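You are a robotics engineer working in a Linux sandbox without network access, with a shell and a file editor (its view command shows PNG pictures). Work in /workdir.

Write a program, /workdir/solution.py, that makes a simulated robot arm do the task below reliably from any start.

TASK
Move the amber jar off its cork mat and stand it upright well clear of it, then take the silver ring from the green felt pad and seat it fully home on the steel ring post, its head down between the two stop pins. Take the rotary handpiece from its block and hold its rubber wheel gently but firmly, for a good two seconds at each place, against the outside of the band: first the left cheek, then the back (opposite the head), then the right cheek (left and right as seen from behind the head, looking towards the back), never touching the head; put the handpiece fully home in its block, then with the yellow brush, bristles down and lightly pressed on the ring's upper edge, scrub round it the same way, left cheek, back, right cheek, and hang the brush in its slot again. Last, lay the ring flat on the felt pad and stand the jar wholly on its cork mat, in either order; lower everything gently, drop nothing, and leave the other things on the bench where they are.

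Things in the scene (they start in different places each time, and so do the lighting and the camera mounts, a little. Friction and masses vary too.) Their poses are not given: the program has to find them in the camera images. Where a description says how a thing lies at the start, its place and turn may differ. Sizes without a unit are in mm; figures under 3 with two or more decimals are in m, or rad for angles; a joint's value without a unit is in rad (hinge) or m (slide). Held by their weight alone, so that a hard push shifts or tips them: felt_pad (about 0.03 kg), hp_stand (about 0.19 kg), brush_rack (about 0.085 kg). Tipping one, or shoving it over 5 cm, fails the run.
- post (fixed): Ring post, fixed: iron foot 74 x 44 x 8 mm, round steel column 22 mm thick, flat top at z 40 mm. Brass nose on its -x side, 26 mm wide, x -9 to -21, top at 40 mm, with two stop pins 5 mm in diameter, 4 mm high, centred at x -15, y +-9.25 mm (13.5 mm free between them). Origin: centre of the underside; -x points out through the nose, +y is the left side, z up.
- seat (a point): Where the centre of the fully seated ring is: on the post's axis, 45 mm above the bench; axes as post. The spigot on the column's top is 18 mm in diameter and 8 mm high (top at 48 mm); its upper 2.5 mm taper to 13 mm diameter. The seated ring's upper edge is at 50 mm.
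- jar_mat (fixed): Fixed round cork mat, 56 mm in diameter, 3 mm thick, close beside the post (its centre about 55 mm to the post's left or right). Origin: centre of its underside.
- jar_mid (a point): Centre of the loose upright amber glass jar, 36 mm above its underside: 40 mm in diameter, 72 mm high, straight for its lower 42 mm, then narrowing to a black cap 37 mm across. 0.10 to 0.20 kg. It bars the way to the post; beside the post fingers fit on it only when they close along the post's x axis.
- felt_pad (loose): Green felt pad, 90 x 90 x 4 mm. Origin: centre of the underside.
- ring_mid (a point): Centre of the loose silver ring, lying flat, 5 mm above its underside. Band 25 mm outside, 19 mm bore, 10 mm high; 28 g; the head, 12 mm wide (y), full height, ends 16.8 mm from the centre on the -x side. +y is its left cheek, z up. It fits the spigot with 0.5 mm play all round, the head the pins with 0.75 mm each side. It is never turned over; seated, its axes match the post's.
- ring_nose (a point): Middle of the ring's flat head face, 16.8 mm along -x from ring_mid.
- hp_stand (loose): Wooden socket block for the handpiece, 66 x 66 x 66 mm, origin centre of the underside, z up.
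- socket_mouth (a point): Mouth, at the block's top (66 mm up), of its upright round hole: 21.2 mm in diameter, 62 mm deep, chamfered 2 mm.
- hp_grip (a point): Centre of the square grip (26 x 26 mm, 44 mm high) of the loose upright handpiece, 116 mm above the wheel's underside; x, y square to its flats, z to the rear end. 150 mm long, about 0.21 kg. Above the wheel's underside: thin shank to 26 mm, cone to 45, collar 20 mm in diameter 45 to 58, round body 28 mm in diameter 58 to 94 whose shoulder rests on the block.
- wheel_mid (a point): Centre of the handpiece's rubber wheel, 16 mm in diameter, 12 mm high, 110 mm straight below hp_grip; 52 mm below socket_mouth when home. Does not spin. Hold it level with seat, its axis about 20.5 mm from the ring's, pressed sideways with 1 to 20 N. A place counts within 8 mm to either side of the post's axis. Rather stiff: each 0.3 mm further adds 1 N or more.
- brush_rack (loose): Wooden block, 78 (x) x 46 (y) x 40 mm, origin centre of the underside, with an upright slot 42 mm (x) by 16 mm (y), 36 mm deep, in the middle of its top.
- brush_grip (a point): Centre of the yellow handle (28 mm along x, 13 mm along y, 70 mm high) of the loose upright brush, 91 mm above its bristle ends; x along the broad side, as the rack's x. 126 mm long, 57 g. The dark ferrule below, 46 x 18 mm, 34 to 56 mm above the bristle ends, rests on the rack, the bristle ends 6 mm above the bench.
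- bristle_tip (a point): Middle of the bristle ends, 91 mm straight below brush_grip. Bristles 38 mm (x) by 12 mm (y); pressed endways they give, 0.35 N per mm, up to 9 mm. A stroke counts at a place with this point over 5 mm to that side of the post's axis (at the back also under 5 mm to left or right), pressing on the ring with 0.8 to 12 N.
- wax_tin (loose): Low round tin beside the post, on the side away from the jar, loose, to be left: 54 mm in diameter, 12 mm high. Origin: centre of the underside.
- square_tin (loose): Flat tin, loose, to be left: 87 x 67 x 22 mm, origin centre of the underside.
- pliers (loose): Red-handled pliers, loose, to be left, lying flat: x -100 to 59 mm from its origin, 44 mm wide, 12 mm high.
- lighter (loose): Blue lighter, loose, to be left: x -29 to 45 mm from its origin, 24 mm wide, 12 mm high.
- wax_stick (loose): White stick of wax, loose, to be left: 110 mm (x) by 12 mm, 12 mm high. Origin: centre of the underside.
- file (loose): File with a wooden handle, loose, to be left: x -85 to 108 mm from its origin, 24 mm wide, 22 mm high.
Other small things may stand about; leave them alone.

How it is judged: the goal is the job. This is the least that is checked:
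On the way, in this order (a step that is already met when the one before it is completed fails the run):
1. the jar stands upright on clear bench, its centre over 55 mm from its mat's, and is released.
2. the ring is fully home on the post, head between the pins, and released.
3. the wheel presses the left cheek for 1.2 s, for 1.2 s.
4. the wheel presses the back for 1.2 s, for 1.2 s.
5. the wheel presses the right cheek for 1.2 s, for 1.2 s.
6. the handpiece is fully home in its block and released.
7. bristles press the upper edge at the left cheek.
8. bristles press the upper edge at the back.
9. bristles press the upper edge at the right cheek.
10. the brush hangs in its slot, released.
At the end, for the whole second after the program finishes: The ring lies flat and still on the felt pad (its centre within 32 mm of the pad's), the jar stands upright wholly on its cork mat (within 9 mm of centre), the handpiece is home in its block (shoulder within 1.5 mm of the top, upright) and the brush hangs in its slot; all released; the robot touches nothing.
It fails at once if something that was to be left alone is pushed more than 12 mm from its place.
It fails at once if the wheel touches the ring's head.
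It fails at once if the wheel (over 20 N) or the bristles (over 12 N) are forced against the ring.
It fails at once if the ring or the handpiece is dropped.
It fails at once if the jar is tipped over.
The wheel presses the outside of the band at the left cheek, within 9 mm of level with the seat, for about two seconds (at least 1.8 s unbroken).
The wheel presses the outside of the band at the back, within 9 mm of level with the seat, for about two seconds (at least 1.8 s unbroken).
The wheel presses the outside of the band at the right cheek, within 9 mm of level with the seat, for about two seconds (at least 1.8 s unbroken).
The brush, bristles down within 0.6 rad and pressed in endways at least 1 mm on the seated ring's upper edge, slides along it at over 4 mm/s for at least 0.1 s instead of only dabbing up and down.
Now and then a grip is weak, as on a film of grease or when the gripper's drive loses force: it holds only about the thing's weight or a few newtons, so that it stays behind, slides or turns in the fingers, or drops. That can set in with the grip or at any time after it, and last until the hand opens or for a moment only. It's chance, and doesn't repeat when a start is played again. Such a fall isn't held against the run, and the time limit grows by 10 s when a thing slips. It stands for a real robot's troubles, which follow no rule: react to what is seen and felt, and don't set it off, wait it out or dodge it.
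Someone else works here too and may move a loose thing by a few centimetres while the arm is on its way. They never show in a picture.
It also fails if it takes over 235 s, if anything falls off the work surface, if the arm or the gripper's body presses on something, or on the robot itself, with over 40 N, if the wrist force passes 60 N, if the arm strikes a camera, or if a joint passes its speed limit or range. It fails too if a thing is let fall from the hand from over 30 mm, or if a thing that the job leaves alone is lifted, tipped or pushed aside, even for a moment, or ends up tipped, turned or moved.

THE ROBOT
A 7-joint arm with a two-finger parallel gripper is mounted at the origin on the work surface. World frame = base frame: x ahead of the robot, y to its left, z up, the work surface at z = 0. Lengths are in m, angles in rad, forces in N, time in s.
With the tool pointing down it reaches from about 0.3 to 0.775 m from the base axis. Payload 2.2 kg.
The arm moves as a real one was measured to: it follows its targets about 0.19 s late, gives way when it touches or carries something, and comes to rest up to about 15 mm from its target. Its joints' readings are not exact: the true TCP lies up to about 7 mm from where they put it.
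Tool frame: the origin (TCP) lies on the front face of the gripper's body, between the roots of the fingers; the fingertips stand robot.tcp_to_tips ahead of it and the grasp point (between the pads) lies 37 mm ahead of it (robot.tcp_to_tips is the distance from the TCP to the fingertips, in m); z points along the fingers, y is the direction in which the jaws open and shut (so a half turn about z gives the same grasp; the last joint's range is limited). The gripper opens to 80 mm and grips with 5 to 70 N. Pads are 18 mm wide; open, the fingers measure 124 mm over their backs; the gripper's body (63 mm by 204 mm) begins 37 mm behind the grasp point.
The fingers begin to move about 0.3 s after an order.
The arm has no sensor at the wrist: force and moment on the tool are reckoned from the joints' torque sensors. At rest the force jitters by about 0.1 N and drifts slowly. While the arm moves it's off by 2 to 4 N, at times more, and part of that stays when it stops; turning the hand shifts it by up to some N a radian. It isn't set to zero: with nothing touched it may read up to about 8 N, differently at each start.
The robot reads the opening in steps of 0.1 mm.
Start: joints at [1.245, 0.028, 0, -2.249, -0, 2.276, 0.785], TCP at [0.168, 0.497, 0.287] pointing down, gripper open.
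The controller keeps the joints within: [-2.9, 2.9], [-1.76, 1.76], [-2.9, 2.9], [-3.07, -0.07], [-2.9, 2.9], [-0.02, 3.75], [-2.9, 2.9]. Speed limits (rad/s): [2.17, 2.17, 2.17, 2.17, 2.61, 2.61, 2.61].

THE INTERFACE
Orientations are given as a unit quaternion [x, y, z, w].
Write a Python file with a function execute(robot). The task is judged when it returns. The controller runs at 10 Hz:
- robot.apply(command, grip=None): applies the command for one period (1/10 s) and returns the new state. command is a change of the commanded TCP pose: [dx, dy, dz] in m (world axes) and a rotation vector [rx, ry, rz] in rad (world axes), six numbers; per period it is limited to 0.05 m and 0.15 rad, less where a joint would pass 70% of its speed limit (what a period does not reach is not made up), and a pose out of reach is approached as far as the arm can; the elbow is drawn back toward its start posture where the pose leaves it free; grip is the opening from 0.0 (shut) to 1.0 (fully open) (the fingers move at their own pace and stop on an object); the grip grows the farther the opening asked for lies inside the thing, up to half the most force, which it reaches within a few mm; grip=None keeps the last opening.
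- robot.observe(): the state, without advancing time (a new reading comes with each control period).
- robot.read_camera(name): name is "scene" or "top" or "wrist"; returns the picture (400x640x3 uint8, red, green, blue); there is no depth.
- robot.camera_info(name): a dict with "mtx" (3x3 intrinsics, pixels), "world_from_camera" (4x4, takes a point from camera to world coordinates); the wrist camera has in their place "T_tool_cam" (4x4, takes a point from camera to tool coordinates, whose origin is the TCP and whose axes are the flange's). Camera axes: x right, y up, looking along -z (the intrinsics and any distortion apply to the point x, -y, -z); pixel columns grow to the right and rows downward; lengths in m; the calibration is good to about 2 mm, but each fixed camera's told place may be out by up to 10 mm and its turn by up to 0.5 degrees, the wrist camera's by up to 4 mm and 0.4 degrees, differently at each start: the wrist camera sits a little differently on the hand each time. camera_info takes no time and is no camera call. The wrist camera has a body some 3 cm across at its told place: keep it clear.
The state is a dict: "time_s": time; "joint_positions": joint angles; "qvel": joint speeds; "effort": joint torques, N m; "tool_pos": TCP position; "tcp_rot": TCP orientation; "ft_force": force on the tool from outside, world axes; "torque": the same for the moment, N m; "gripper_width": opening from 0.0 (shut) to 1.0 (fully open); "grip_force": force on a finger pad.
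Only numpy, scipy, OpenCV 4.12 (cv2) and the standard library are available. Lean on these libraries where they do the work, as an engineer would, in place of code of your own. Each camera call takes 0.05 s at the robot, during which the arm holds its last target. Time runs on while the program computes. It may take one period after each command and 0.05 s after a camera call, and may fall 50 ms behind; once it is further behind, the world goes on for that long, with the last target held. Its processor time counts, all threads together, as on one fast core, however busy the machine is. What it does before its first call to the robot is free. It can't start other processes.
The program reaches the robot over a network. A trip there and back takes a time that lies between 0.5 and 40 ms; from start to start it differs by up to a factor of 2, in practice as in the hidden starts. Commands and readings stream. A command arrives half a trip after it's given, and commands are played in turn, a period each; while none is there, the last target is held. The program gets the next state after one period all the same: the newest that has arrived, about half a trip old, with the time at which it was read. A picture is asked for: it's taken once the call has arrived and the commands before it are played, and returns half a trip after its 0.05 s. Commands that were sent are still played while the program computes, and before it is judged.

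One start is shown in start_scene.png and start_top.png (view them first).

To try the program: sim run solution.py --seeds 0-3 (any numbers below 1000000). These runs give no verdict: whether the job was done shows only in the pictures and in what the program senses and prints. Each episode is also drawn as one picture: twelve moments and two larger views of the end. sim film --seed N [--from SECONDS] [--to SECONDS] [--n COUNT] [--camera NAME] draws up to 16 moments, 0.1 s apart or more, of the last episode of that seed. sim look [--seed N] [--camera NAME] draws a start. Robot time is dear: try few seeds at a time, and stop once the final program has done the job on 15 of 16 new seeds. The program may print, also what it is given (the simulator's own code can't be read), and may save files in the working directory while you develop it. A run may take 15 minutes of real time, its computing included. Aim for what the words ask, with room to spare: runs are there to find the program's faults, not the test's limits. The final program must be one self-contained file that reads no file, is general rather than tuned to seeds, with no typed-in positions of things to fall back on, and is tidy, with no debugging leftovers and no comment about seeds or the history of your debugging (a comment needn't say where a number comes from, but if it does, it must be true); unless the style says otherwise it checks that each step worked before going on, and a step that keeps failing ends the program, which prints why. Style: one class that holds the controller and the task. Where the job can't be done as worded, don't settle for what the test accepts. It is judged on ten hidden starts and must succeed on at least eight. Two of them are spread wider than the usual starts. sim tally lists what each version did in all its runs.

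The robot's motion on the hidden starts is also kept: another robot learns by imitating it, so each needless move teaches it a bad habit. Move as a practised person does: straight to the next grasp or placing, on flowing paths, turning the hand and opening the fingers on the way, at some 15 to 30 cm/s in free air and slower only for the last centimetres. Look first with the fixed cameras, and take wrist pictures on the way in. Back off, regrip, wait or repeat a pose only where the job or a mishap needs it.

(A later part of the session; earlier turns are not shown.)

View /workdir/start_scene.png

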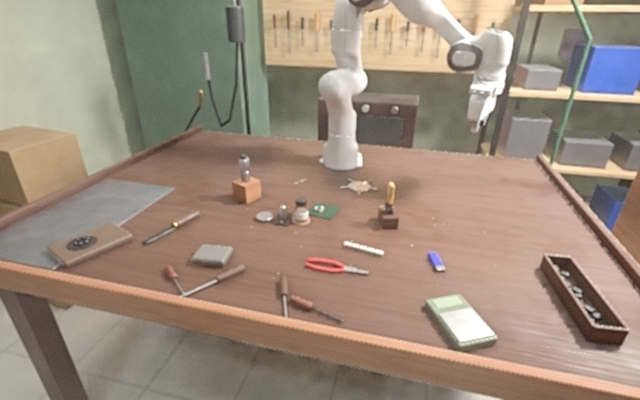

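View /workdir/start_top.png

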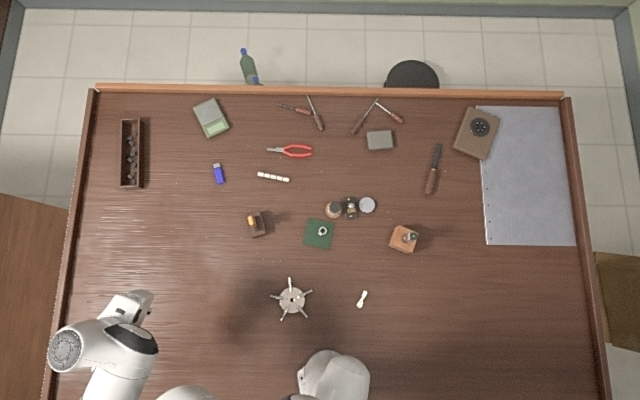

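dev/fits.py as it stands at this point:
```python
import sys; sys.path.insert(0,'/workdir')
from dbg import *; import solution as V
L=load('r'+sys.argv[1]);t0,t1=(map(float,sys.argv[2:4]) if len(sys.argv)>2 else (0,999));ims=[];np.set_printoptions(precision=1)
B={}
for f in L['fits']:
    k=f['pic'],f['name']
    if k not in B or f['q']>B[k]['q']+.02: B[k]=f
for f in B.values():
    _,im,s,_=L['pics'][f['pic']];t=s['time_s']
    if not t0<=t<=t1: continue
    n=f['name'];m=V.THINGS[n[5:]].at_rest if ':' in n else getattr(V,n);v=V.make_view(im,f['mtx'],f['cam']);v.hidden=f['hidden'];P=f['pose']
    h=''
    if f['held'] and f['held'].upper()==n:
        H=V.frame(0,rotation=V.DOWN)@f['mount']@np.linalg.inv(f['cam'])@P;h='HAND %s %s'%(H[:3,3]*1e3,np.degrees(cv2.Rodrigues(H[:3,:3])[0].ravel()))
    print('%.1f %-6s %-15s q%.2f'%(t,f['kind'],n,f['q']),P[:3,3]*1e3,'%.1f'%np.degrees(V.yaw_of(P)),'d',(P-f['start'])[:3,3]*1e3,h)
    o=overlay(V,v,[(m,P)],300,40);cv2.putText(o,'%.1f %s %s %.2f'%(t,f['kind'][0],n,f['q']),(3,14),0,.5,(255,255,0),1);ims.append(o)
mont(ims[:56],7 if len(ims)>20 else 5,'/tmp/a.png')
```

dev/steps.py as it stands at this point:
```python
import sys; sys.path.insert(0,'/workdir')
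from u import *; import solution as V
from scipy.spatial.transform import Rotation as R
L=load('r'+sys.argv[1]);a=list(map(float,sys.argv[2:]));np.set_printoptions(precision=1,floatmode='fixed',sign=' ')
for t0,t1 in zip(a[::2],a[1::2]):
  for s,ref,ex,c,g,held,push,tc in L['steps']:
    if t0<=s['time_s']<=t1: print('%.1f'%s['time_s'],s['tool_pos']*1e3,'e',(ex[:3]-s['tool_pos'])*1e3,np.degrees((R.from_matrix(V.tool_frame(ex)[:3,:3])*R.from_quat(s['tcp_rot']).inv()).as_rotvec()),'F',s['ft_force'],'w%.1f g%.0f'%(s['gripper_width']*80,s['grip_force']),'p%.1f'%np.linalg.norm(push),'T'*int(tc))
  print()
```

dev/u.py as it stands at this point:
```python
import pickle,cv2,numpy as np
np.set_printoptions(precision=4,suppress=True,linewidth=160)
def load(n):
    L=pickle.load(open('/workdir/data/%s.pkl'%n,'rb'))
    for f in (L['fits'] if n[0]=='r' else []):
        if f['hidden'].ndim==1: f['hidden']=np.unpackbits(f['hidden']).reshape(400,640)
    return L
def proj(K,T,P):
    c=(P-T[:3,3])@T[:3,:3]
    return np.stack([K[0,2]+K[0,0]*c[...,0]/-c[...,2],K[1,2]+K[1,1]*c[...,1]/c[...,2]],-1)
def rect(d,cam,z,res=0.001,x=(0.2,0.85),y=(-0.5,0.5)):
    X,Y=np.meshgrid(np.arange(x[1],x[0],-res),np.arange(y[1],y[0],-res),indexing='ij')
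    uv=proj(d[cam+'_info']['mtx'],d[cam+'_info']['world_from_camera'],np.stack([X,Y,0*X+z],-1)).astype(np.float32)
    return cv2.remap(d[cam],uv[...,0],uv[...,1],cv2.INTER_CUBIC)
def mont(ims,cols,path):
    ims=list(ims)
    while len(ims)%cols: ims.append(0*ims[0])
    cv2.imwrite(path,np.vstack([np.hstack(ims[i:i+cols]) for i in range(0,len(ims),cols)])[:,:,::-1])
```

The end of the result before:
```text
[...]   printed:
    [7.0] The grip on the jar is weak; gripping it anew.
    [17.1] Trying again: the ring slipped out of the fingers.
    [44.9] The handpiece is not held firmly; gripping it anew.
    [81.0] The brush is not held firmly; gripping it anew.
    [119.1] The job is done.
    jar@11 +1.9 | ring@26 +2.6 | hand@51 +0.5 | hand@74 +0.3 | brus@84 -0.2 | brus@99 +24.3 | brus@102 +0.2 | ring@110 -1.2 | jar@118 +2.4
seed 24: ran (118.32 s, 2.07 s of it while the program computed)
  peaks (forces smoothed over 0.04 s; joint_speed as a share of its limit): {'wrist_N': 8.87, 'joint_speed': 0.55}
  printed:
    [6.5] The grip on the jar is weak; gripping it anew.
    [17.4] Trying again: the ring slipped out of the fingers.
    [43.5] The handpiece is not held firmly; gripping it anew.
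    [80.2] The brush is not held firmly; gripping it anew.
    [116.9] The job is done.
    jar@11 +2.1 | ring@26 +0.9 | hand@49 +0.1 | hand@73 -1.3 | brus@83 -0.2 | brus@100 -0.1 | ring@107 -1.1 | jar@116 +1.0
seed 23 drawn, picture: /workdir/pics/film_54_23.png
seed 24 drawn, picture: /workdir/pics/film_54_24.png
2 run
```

```bash
cd /workdir/dev; python3 fits.py 23 0 29 | grep -E "POST|RING|PAD"; python3 steps.py 23 25.3 28.5;python3 fits.py 22 9 30
```

View /tmp/a.png

```text
4.1 search POST            q0.62 [632.7 -91.8   1. ] -13.8 d [4.7 4.2 1. ] 
13.6 fit    PAD             q0.87 [ 487.1 -104.8    3.6] -11.8 d [ 2.6 -1.6  2.6] 
13.6 search RING            q0.79 [ 493.4 -105.     7.5] 27.7 d [ 0.2 -0.1 -0. ] 
14.3 fit    PAD             q0.88 [ 486.8 -101.8    3.3] -11.8 d [-0.4  3.  -0.3] 
14.3 fit    RING            q0.77 [ 493.  -101.9    7.2] 28.7 d [-0.5  3.1 -0. ] 
15.9 fit    RING            q0.66 [ 493.1 -103.2    6.7] 28.5 d [-0.3 -0.3 -0.5] HAND [ -0.8  -0.1 -49.3] [-0.   0.2 -0.3]
19.1 fit    PAD             q0.86 [ 487.7 -105.6    3.9] -12.2 d [ 1.  -3.8  0.6] 
19.1 search RING            q0.81 [ 506.7 -101.9    7.9] 23.1 d [-17.5  -1.3  -0. ] 
19.9 fit    PAD             q0.72 [ 486.9 -102.4    3. ] -11.9 d [-0.8  3.2 -0.9] 
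19.9 fit    RING            q0.79 [505.8 -98.8   7. ] 23.0 d [-0.9  3.2 -0. ] 
21.5 fit    RING            q0.66 [505.7 -99.6   6.8] 22.6 d [-0.4 -0.3 -0.1] HAND [ -0.1  -0.1 -48. ] [-0.   0.1 -0.5]
23.1 fit    RING            q0.61 [616.  -91.1  78.4] -10.3 d [ 0.  -0.1  0.1] HAND [ -0.   -0.1 -47.9] [-0.   0.4 -0.5]
23.1 fit    POST            q0.58 [632.6 -88.7   0.9] -14.2 d [ 0.1  2.6 -0.1] 
23.8 fit    RING            q0.58 [632.6 -90.6  58.3] -14.5 d [ 0.2 -0.1  0.2] HAND [  0.1  -0.  -47.8] [-0.   0.  -0.7]
23.8 fit    POST            q0.48 [630.8 -89.    0.9] -14.1 d [-1.8 -0.5  0. ] 
25.7 fit    RING            q0.56 [632.3 -87.8  43.4] -13.9 d [-0.1 -0.  -0. ] HAND [  0.   -0.  -47.8] [-0.   0.2 -0.8]
28.4 fit    POST            q0.58 [632.2 -88.7   2.2] -13.6 d [ 1.5  0.3 -0.2] 
28.4 search RING            q0.61 [631.5 -87.6  42.2] -15.2 d [-0.7  1.2  0. ] 
25.4 [632.0 -87.7  91.3] e [-1.4 -1.2 -3.8] [ 0.0  0.4 -0.2] F [-6.9 -2.8  4.9] w23.3 g35 p0.0 
25.5 [632.0 -87.8  91.3] e [-1.4 -1.2 -5.7] [-0.0  0.4 -0.2] F [-7.4 -2.9  5.5] w23.3 g35 p0.0 T
25.6 [632.0 -87.7  91.3] e [-1.4 -1.2 -7.7] [-0.0  0.4 -0.2] F [-8.1 -3.2  7.5] w23.3 g35 p0.0 T
25.8 [632.0 -87.7  91.2] e [-0.0 -0.0  0.1] [-0.0  0.4 -0.1] F [-8.6 -3.0  9.4] w23.3 g35 p0.0 T
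25.9 [632.2 -87.7  91.4] e [-0.3 -0.1 -0.3] [ 0.0  0.4 -0.0] F [-7.1 -4.1  2.8] w23.3 g35 p0.0 T
26.0 [632.1 -87.5  91.5] e [-0.2 -0.2 -0.8] [ 0.1  0.2  0.0] F [-6.7 -4.2  1.7] w23.3 g35 p0.0 T
26.1 [632.2 -87.5  91.5] e [-0.3 -0.3 -1.6] [ 0.1  0.1  0.1] F [-6.7 -4.4  2.6] w23.3 g35 p0.0 T
26.2 [632.3 -87.6  91.4] e [-0.3 -0.2 -2.6] [ 0.1  0.1  0.2] F [-7.2 -4.4  2.8] w23.3 g35 p0.0 T
26.3 [632.4 -87.6  91.4] e [-0.4 -0.1 -3.7] [ 0.1  0.1  0.3] F [-8.0 -3.8  3.4] w23.3 g35 p0.0 T
26.4 [632.5 -87.5  91.3] e [-0.5 -0.2 -4.9] [ 0.0  0.1  0.2] F [-7.7 -4.0  4.1] w23.3 g35 p0.0 T
26.5 [632.5 -87.4  91.3] e [-0.6 -0.3 -5.8] [ 0.0  0.1  0.2] F [-8.3 -4.2  4.8] w23.3 g35 p0.0 T
26.6 [632.7 -87.3  91.3] e [-0.7 -0.4 -6.5] [ 0.0  0.1  0.2] F [-8.9 -3.5  5.6] w23.3 g35 p0.0 T
26.7 [632.7 -87.3  91.3] e [-0.8 -0.5 -6.8] [ 0.0  0.2  0.1] F [-9.2 -3.3  5.7] w23.3 g35 p0.0 T
26.8 [632.7 -87.3  91.3] e [-0.8 -0.5 -6.9] [ 0.0  0.2  0.1] F [-9.4 -3.5  6.2] w23.3 g35 p0.0 T
26.9 [632.8 -87.3  91.3] e [-0.8 -0.5 -7.0] [ 0.0  0.2 -0.5] F [-9.2 -3.7  6.0] w23.3 g35 p0.0 T
27.0 [632.8 -87.3  91.3] e [-0.8 -0.5 -7.0] [ 0.0  0.2 -0.9] F [-10.1  -2.5   5.7] w23.3 g35 p0.0 T
27.1 [632.8 -87.4  91.3] e [-0.8 -0.4 -7.0] [ 0.1  0.2 -0.6] F [-10.7  -2.2   5.6] w23.3 g35 p0.0 T
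27.2 [632.7 -87.5  91.3] e [-0.8 -0.3 -7.0] [ 0.1  0.2 -0.2] F [-11.3  -2.2   6.7] w23.3 g35 p0.0 T
27.3 [632.7 -87.5  91.3] e [-0.8 -0.2 -7.0] [ 0.1  0.2 -0.2] F [-11.2  -2.6   6.6] w23.3 g35 p0.0 T
27.4 [632.7 -87.5  91.3] e [-0.8 -0.2 -7.0] [ 0.1  0.2  0.0] F [-11.1  -2.5   6.5] w23.3 g35 p0.0 T
27.5 [632.7 -87.5  91.3] e [-0.8 -0.3 -7.0] [ 0.1  0.2  0.3] F [-9.9 -1.6  6.2] w23.3 g35 p0.0 T
27.6 [632.8 -87.4  91.3] e [-0.8 -0.3 -7.0] [ 0.1  0.2  0.3] F [-10.4  -2.1   5.6] w23.3 g35 p0.0 T
27.7 [632.8 -87.4  91.3] e [-0.8 -0.4 -7.0] [ 0.1  0.2  0.1] F [-10.3  -2.7   5.6] w23.3 g35 p0.0 T
27.8 [632.8 -87.3  91.3] e [-0.0 -0.0 -0.0] [ 0.0  0.2  0.2] F [-10.2  -2.7   5.7] w23.3 g35 p0.0 
27.9 [632.9 -87.3  91.4] e [-0.1 -0.1 -0.1] [ 0.0  0.2  0.3] F [-11.5  -3.0   4.3] w23.3 g35 p0.0 
28.0 [632.9 -87.3  91.4] e [-0.1 -0.1 -0.1] [ 0.0  0.2  0.3] F [-11.5  -2.9   4.0] w23.3 g35 p0.0 
28.1 [632.9 -87.2  91.4] e [-0.1 -0.2 -0.1] [ 0.0  0.2  0.3] F [-9.0 -3.4  0.1] w26.7 g0 p0.0 
28.2 [632.7 -86.9  91.0] e [ 0.0 -0.5  0.3] [ 0.0  0.1  0.3] F [-8.9 -3.2 -0.3] w35.7 g0 p0.0 
28.3 [632.5 -86.7  90.7] e [ 0.3 -0.6  0.6] [-0.0  0.0  0.2] F [-8.3 -3.4 -0.1] w41.1 g0 p0.0 
28.4 [632.4 -86.8  90.8] e [ 0.4 -0.6  0.5] [-0.0 -0.0  0.2] F [-8.3 -3.6 -0.3] w41.9 g0 p0.0 

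14.2 search PAD             q0.73 [444.7 -98.2   2.5] -1.1 d [-33.2  10.9  -0.7] 
14.2 search RING            q0.86 [ 442.5 -108.2    6.5] 13.5 d [ -2.2 -10.1  -0. ] 
15.1 fit    PAD             q0.73 [444.2 -95.    2.7] -0.8 d [-0.6  3.2  0.2] 
15.1 fit    RING            q0.81 [ 442.1 -105.1    6.6] 14.2 d [-0.4  3.1 -0. ] 
19.0 fit    PAD             q0.88 [445.1 -96.6   2.8] -1.0 d [ 1.  -1.6  0.2] 
19.0 fit    RING            q0.84 [ 442.9 -106.9    6.8] 14.4 d [ 0.8 -1.7 -0. ] 
19.8 fit    PAD             q0.78 [444.4 -94.5   2.7] -0.7 d [-0.8  2.  -0.1] 
19.8 fit    RING            q0.83 [ 442.2 -104.8    6.7] 14.1 d [-0.7  2.  -0. ] 
23.8 fit    PAD             q0.88 [445.  -96.5   2.8] -1.0 d [ 0.6 -2.   0.1] 
23.8 fit    RING            q0.84 [ 442.8 -106.8    6.8] 14.1 d [ 0.6 -2.  -0. ] 
24.6 fit    PAD             q0.77 [444.5 -94.4   2.8] -0.8 d [-0.5  2.1 -0. ] 
24.6 fit    RING            q0.81 [ 442.3 -104.7    6.8] 14.2 d [-0.5  2.1 -0. ]
```

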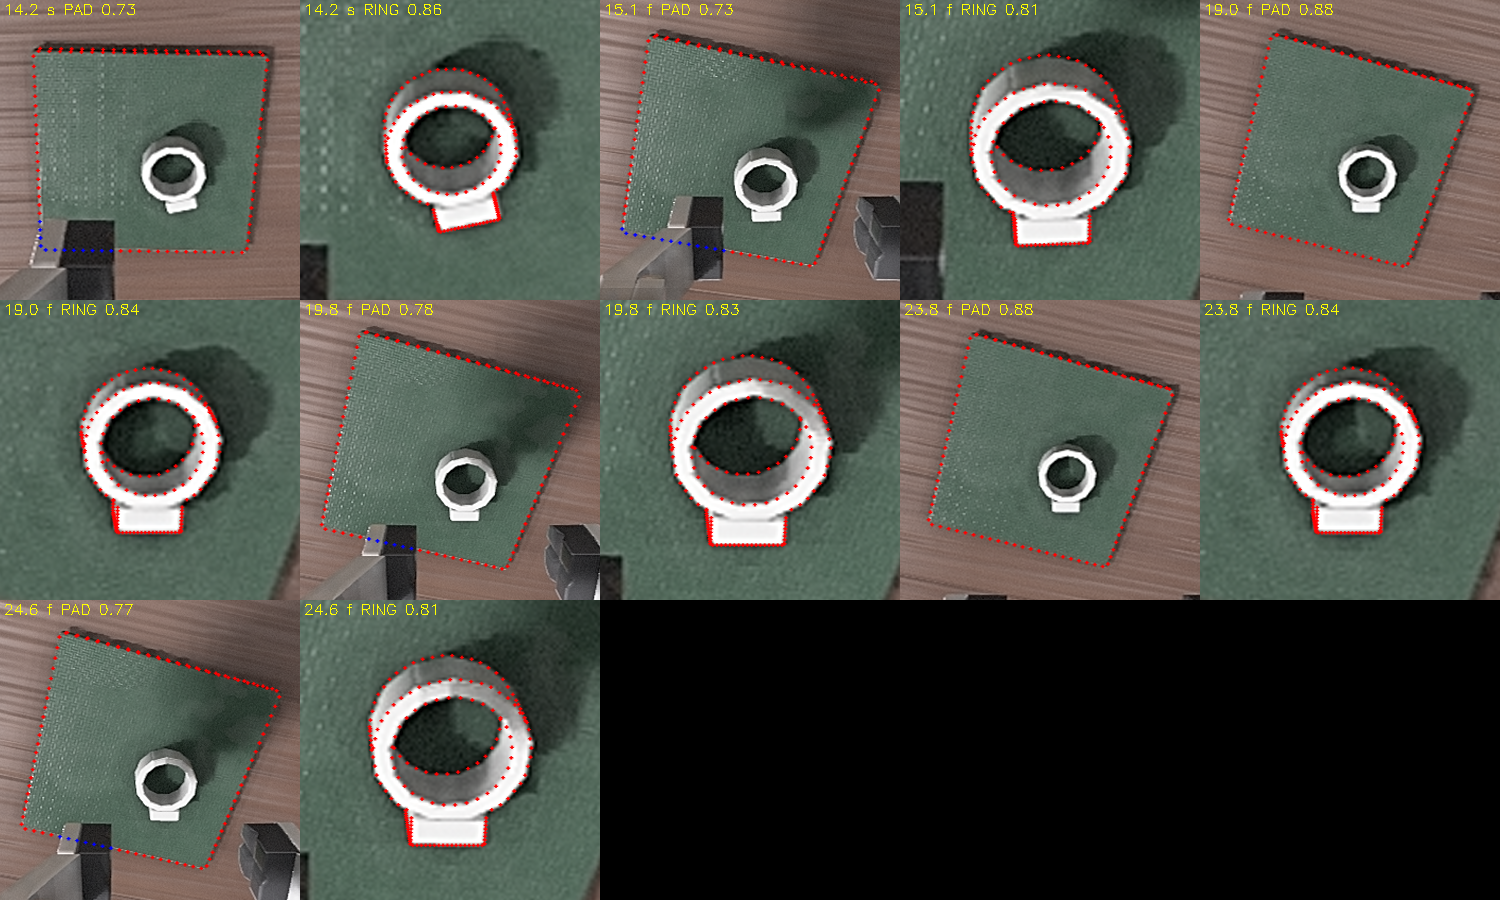

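```bash
cd /workdir/dev; python3 steps.py 22 11.5 13 15.3 17.3; cd ..; sim film --seed 22 --from 11.6 --to 17 --n 6 --camera top; cd dev; python3 - <<'E'
from u import *
L=load('r22');d={p[0]:p[1] for p in L['pics'][:2]};d.update({p[0]+'_info':{k:np.array(v) for k,v in p[3].items()} for p in L['pics'][:2]})
mont([rect(d,'top',0.03),rect(d,'scene',0.03)],1,'/tmp/a.png')
E
```

View /workdir/pics/film_52_22.png

View /tmp/a.png

```text
11.6 [500.8 -80.8 226.3] e [-3.7  0.8  1.1] [-0.2 -0.0 -1.0] F [-0.7 -2.4 -7.1] w41.9 g0 p0.0 
11.7 [491.0 -90.2 226.5] e [-3.5  0.4  0.9] [-0.1 -0.0 -1.0] F [-0.8 -2.7 -6.1] w41.9 g0 p0.0 
11.8 [482.0 -98.9 226.8] e [-3.3 -0.1  0.5] [ 0.1 -0.0 -1.0] F [-0.4 -2.5 -6.1] w41.9 g0 p0.0 
11.9 [ 473.7 -106.8  227.1] e [-2.9 -0.3  0.2] [ 0.1 -0.0 -0.8] F [-2.2 -2.0 -5.9] w41.9 g0 p0.0 
12.0 [ 466.2 -113.9  226.5] e [-2.4 -0.3 -0.7] [ 0.0  0.1 -0.6] F [-3.3 -2.1 -5.5] w41.9 g0 p0.0 
12.1 [ 460.0 -119.9  221.8] e [-1.8 -0.1 -1.3] [ 0.0  0.3 -0.5] F [-1.6 -2.9 -4.9] w41.9 g0 p0.0 
12.2 [ 454.8 -124.1  212.1] e [-0.9 -0.2 -0.9] [ 0.2  0.3 -0.3] F [-1.7 -0.5 -5.9] w41.9 g0 p0.0 
12.3 [ 451.4 -126.3  199.4] e [-0.0 -0.6 -0.9] [ 0.2  0.2 -0.1] F [-2.2 -2.0 -5.2] w41.9 g0 p0.0 
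12.4 [ 449.8 -127.2  185.3] e [ 0.4 -1.0 -1.7] [ 0.2  0.2 -0.1] F [-2.0 -2.2 -5.1] w41.9 g0 p0.0 
12.5 [ 449.2 -127.6  170.8] e [ 0.4 -1.2 -2.7] [ 0.1  0.1  0.0] F [-2.4 -3.3 -4.9] w41.9 g0 p0.0 
12.6 [ 449.8 -128.5  157.5] e [-0.4 -0.5 -4.0] [ 0.3  0.4  0.0] F [-8.4  2.2 35.9] w41.9 g0 p0.0 
12.7 [ 454.6 -129.8  157.8] e [-4.8  1.2 -0.2] [ 0.7  1.8  0.1] F [-4.5 -0.4 11.2] w41.9 g0 p0.0 
12.8 [ 454.3 -130.0  158.5] e [-4.5  1.5  0.8] [ 0.6  1.7  0.1] F [-1.1 -2.3 -4.6] w41.9 g0 p0.0 
12.9 [ 450.1 -128.1  161.7] e [-0.3 -0.4  3.4] [-0.1  0.1  0.1] F [-1.3 -1.6 -7.2] w41.9 g0 p0.0 
13.0 [ 448.5 -126.6  171.1] e [ 1.3 -1.9  3.7] [-0.4 -0.8 -0.0] F [-1.5 -1.1 -6.6] w41.9 g0 p0.0 

15.3 [ 446.6 -108.9   83.2] e [-3.7  1.0 -2.5] [ 0.0  0.0  0.1] F [-0.6 -2.2 -4.9] w41.9 g0 p0.0 
15.4 [ 445.0 -106.8   80.1] e [-2.5 -0.1 -3.6] [ 0.0  0.2  0.0] F [-0.9 -3.2 -3.8] w41.9 g0 p0.0 
15.5 [ 441.9 -104.8   72.5] e [ 0.4 -1.2 -2.2] [ 0.0  0.2 -0.2] F [-2.4 -1.8 -5.1] w41.9 g0 p0.0 
15.6 [ 442.4 -104.7   68.5] e [-0.3 -0.8 -4.7] [ 0.2  0.8 -0.1] F [-5.7 -0.6  4.9] w41.9 g0 p0.0 
15.7 [ 442.9 -104.9   68.4] e [-0.8 -0.4 -9.5] [ 0.2  1.0 -0.1] F [-5.4 -1.3  1.7] w41.9 g0 p0.0 
15.8 [ 443.5 -105.2   68.3] e [ -1.5  -0.0 -11.9] [ 0.3  1.0 -0.1] F [-5.7 -1.2  5.1] w41.9 g0 p0.0 
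15.9 [ 443.9 -105.3   68.3] e [ -1.8   0.2 -12.9] [ 0.2  1.0 -0.1] F [-6.4 -0.7  7.7] w41.9 g0 p0.0 
16.0 [ 444.0 -105.3   68.3] e [ -1.9   0.2 -13.4] [ 0.2  1.0 -0.0] F [-6.1 -0.9  7.1] w41.9 g0 p0.0 
16.1 [ 444.0 -105.3   68.3] e [ -2.0   0.2 -13.6] [ 0.2  1.0 -0.0] F [-6.0 -0.8  7.0] w41.9 g0 p0.0 
16.2 [ 444.0 -105.3   68.3] e [ -2.0   0.2 -13.7] [ 0.2  1.0 -0.0] F [-6.1 -0.7  7.7] w41.9 g0 p0.0 
16.3 [ 444.0 -105.3   68.3] e [ -2.0   0.2 -13.7] [ 0.2  1.0 -0.0] F [-6.3 -0.6  8.3] w41.9 g0 p0.0 T
16.4 [ 444.1 -105.3   68.4] e [ -2.1   0.2 -13.8] [ 0.2  1.0  0.0] F [-6.2 -0.4  7.2] w41.9 g0 p0.0 T
16.5 [ 444.3 -105.3   68.3] e [ -2.2   0.2 -13.8] [ 0.2  1.0  0.1] F [-6.3 -0.3  7.2] w41.9 g0 p0.0 T
16.6 [ 444.3 -105.4   68.3] e [ -2.2   0.2 -13.8] [ 0.2  1.0  0.1] F [-6.3 -0.2  7.5] w38.7 g0 p0.0 T
16.7 [ 444.3 -105.4   68.3] e [ -2.2   0.2 -13.8] [ 0.2  1.0  0.1] F [-6.3 -0.2  7.3] w29.7 g0 p0.0 T
16.8 [ 444.3 -105.4   68.3] e [ -2.2   0.2 -13.8] [ 0.2  1.0  0.1] F [-6.2 -0.1  7.3] w19.7 g0 p0.0 T
16.9 [ 444.3 -105.4   68.3] e [ -2.2   0.2 -13.8] [ 0.2  1.0  0.1] F [-6.2 -0.2  7.4] w9.9 g0 p0.0 T
17.0 [ 444.3 -105.4   68.3] e [ -2.2   0.2 -13.8] [ 0.2  1.0  0.1] F [-6.2 -0.3  7.2] w1.8 g0 p0.0 T
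17.1 [ 444.3 -105.4   68.3] e [ -2.2   0.2 -13.8] [ 0.2  1.0  0.1] F [-6.3 -0.1  7.3] w0.4 g0 p0.0 T
17.2 [ 444.3 -105.4   68.3] e [ -2.2   0.2 -13.8] [ 0.2  1.0  0.1] F [-6.3 -0.3  7.3] w0.4 g0 p0.0 T

picture: /workdir/pics/part_1_22.png
```

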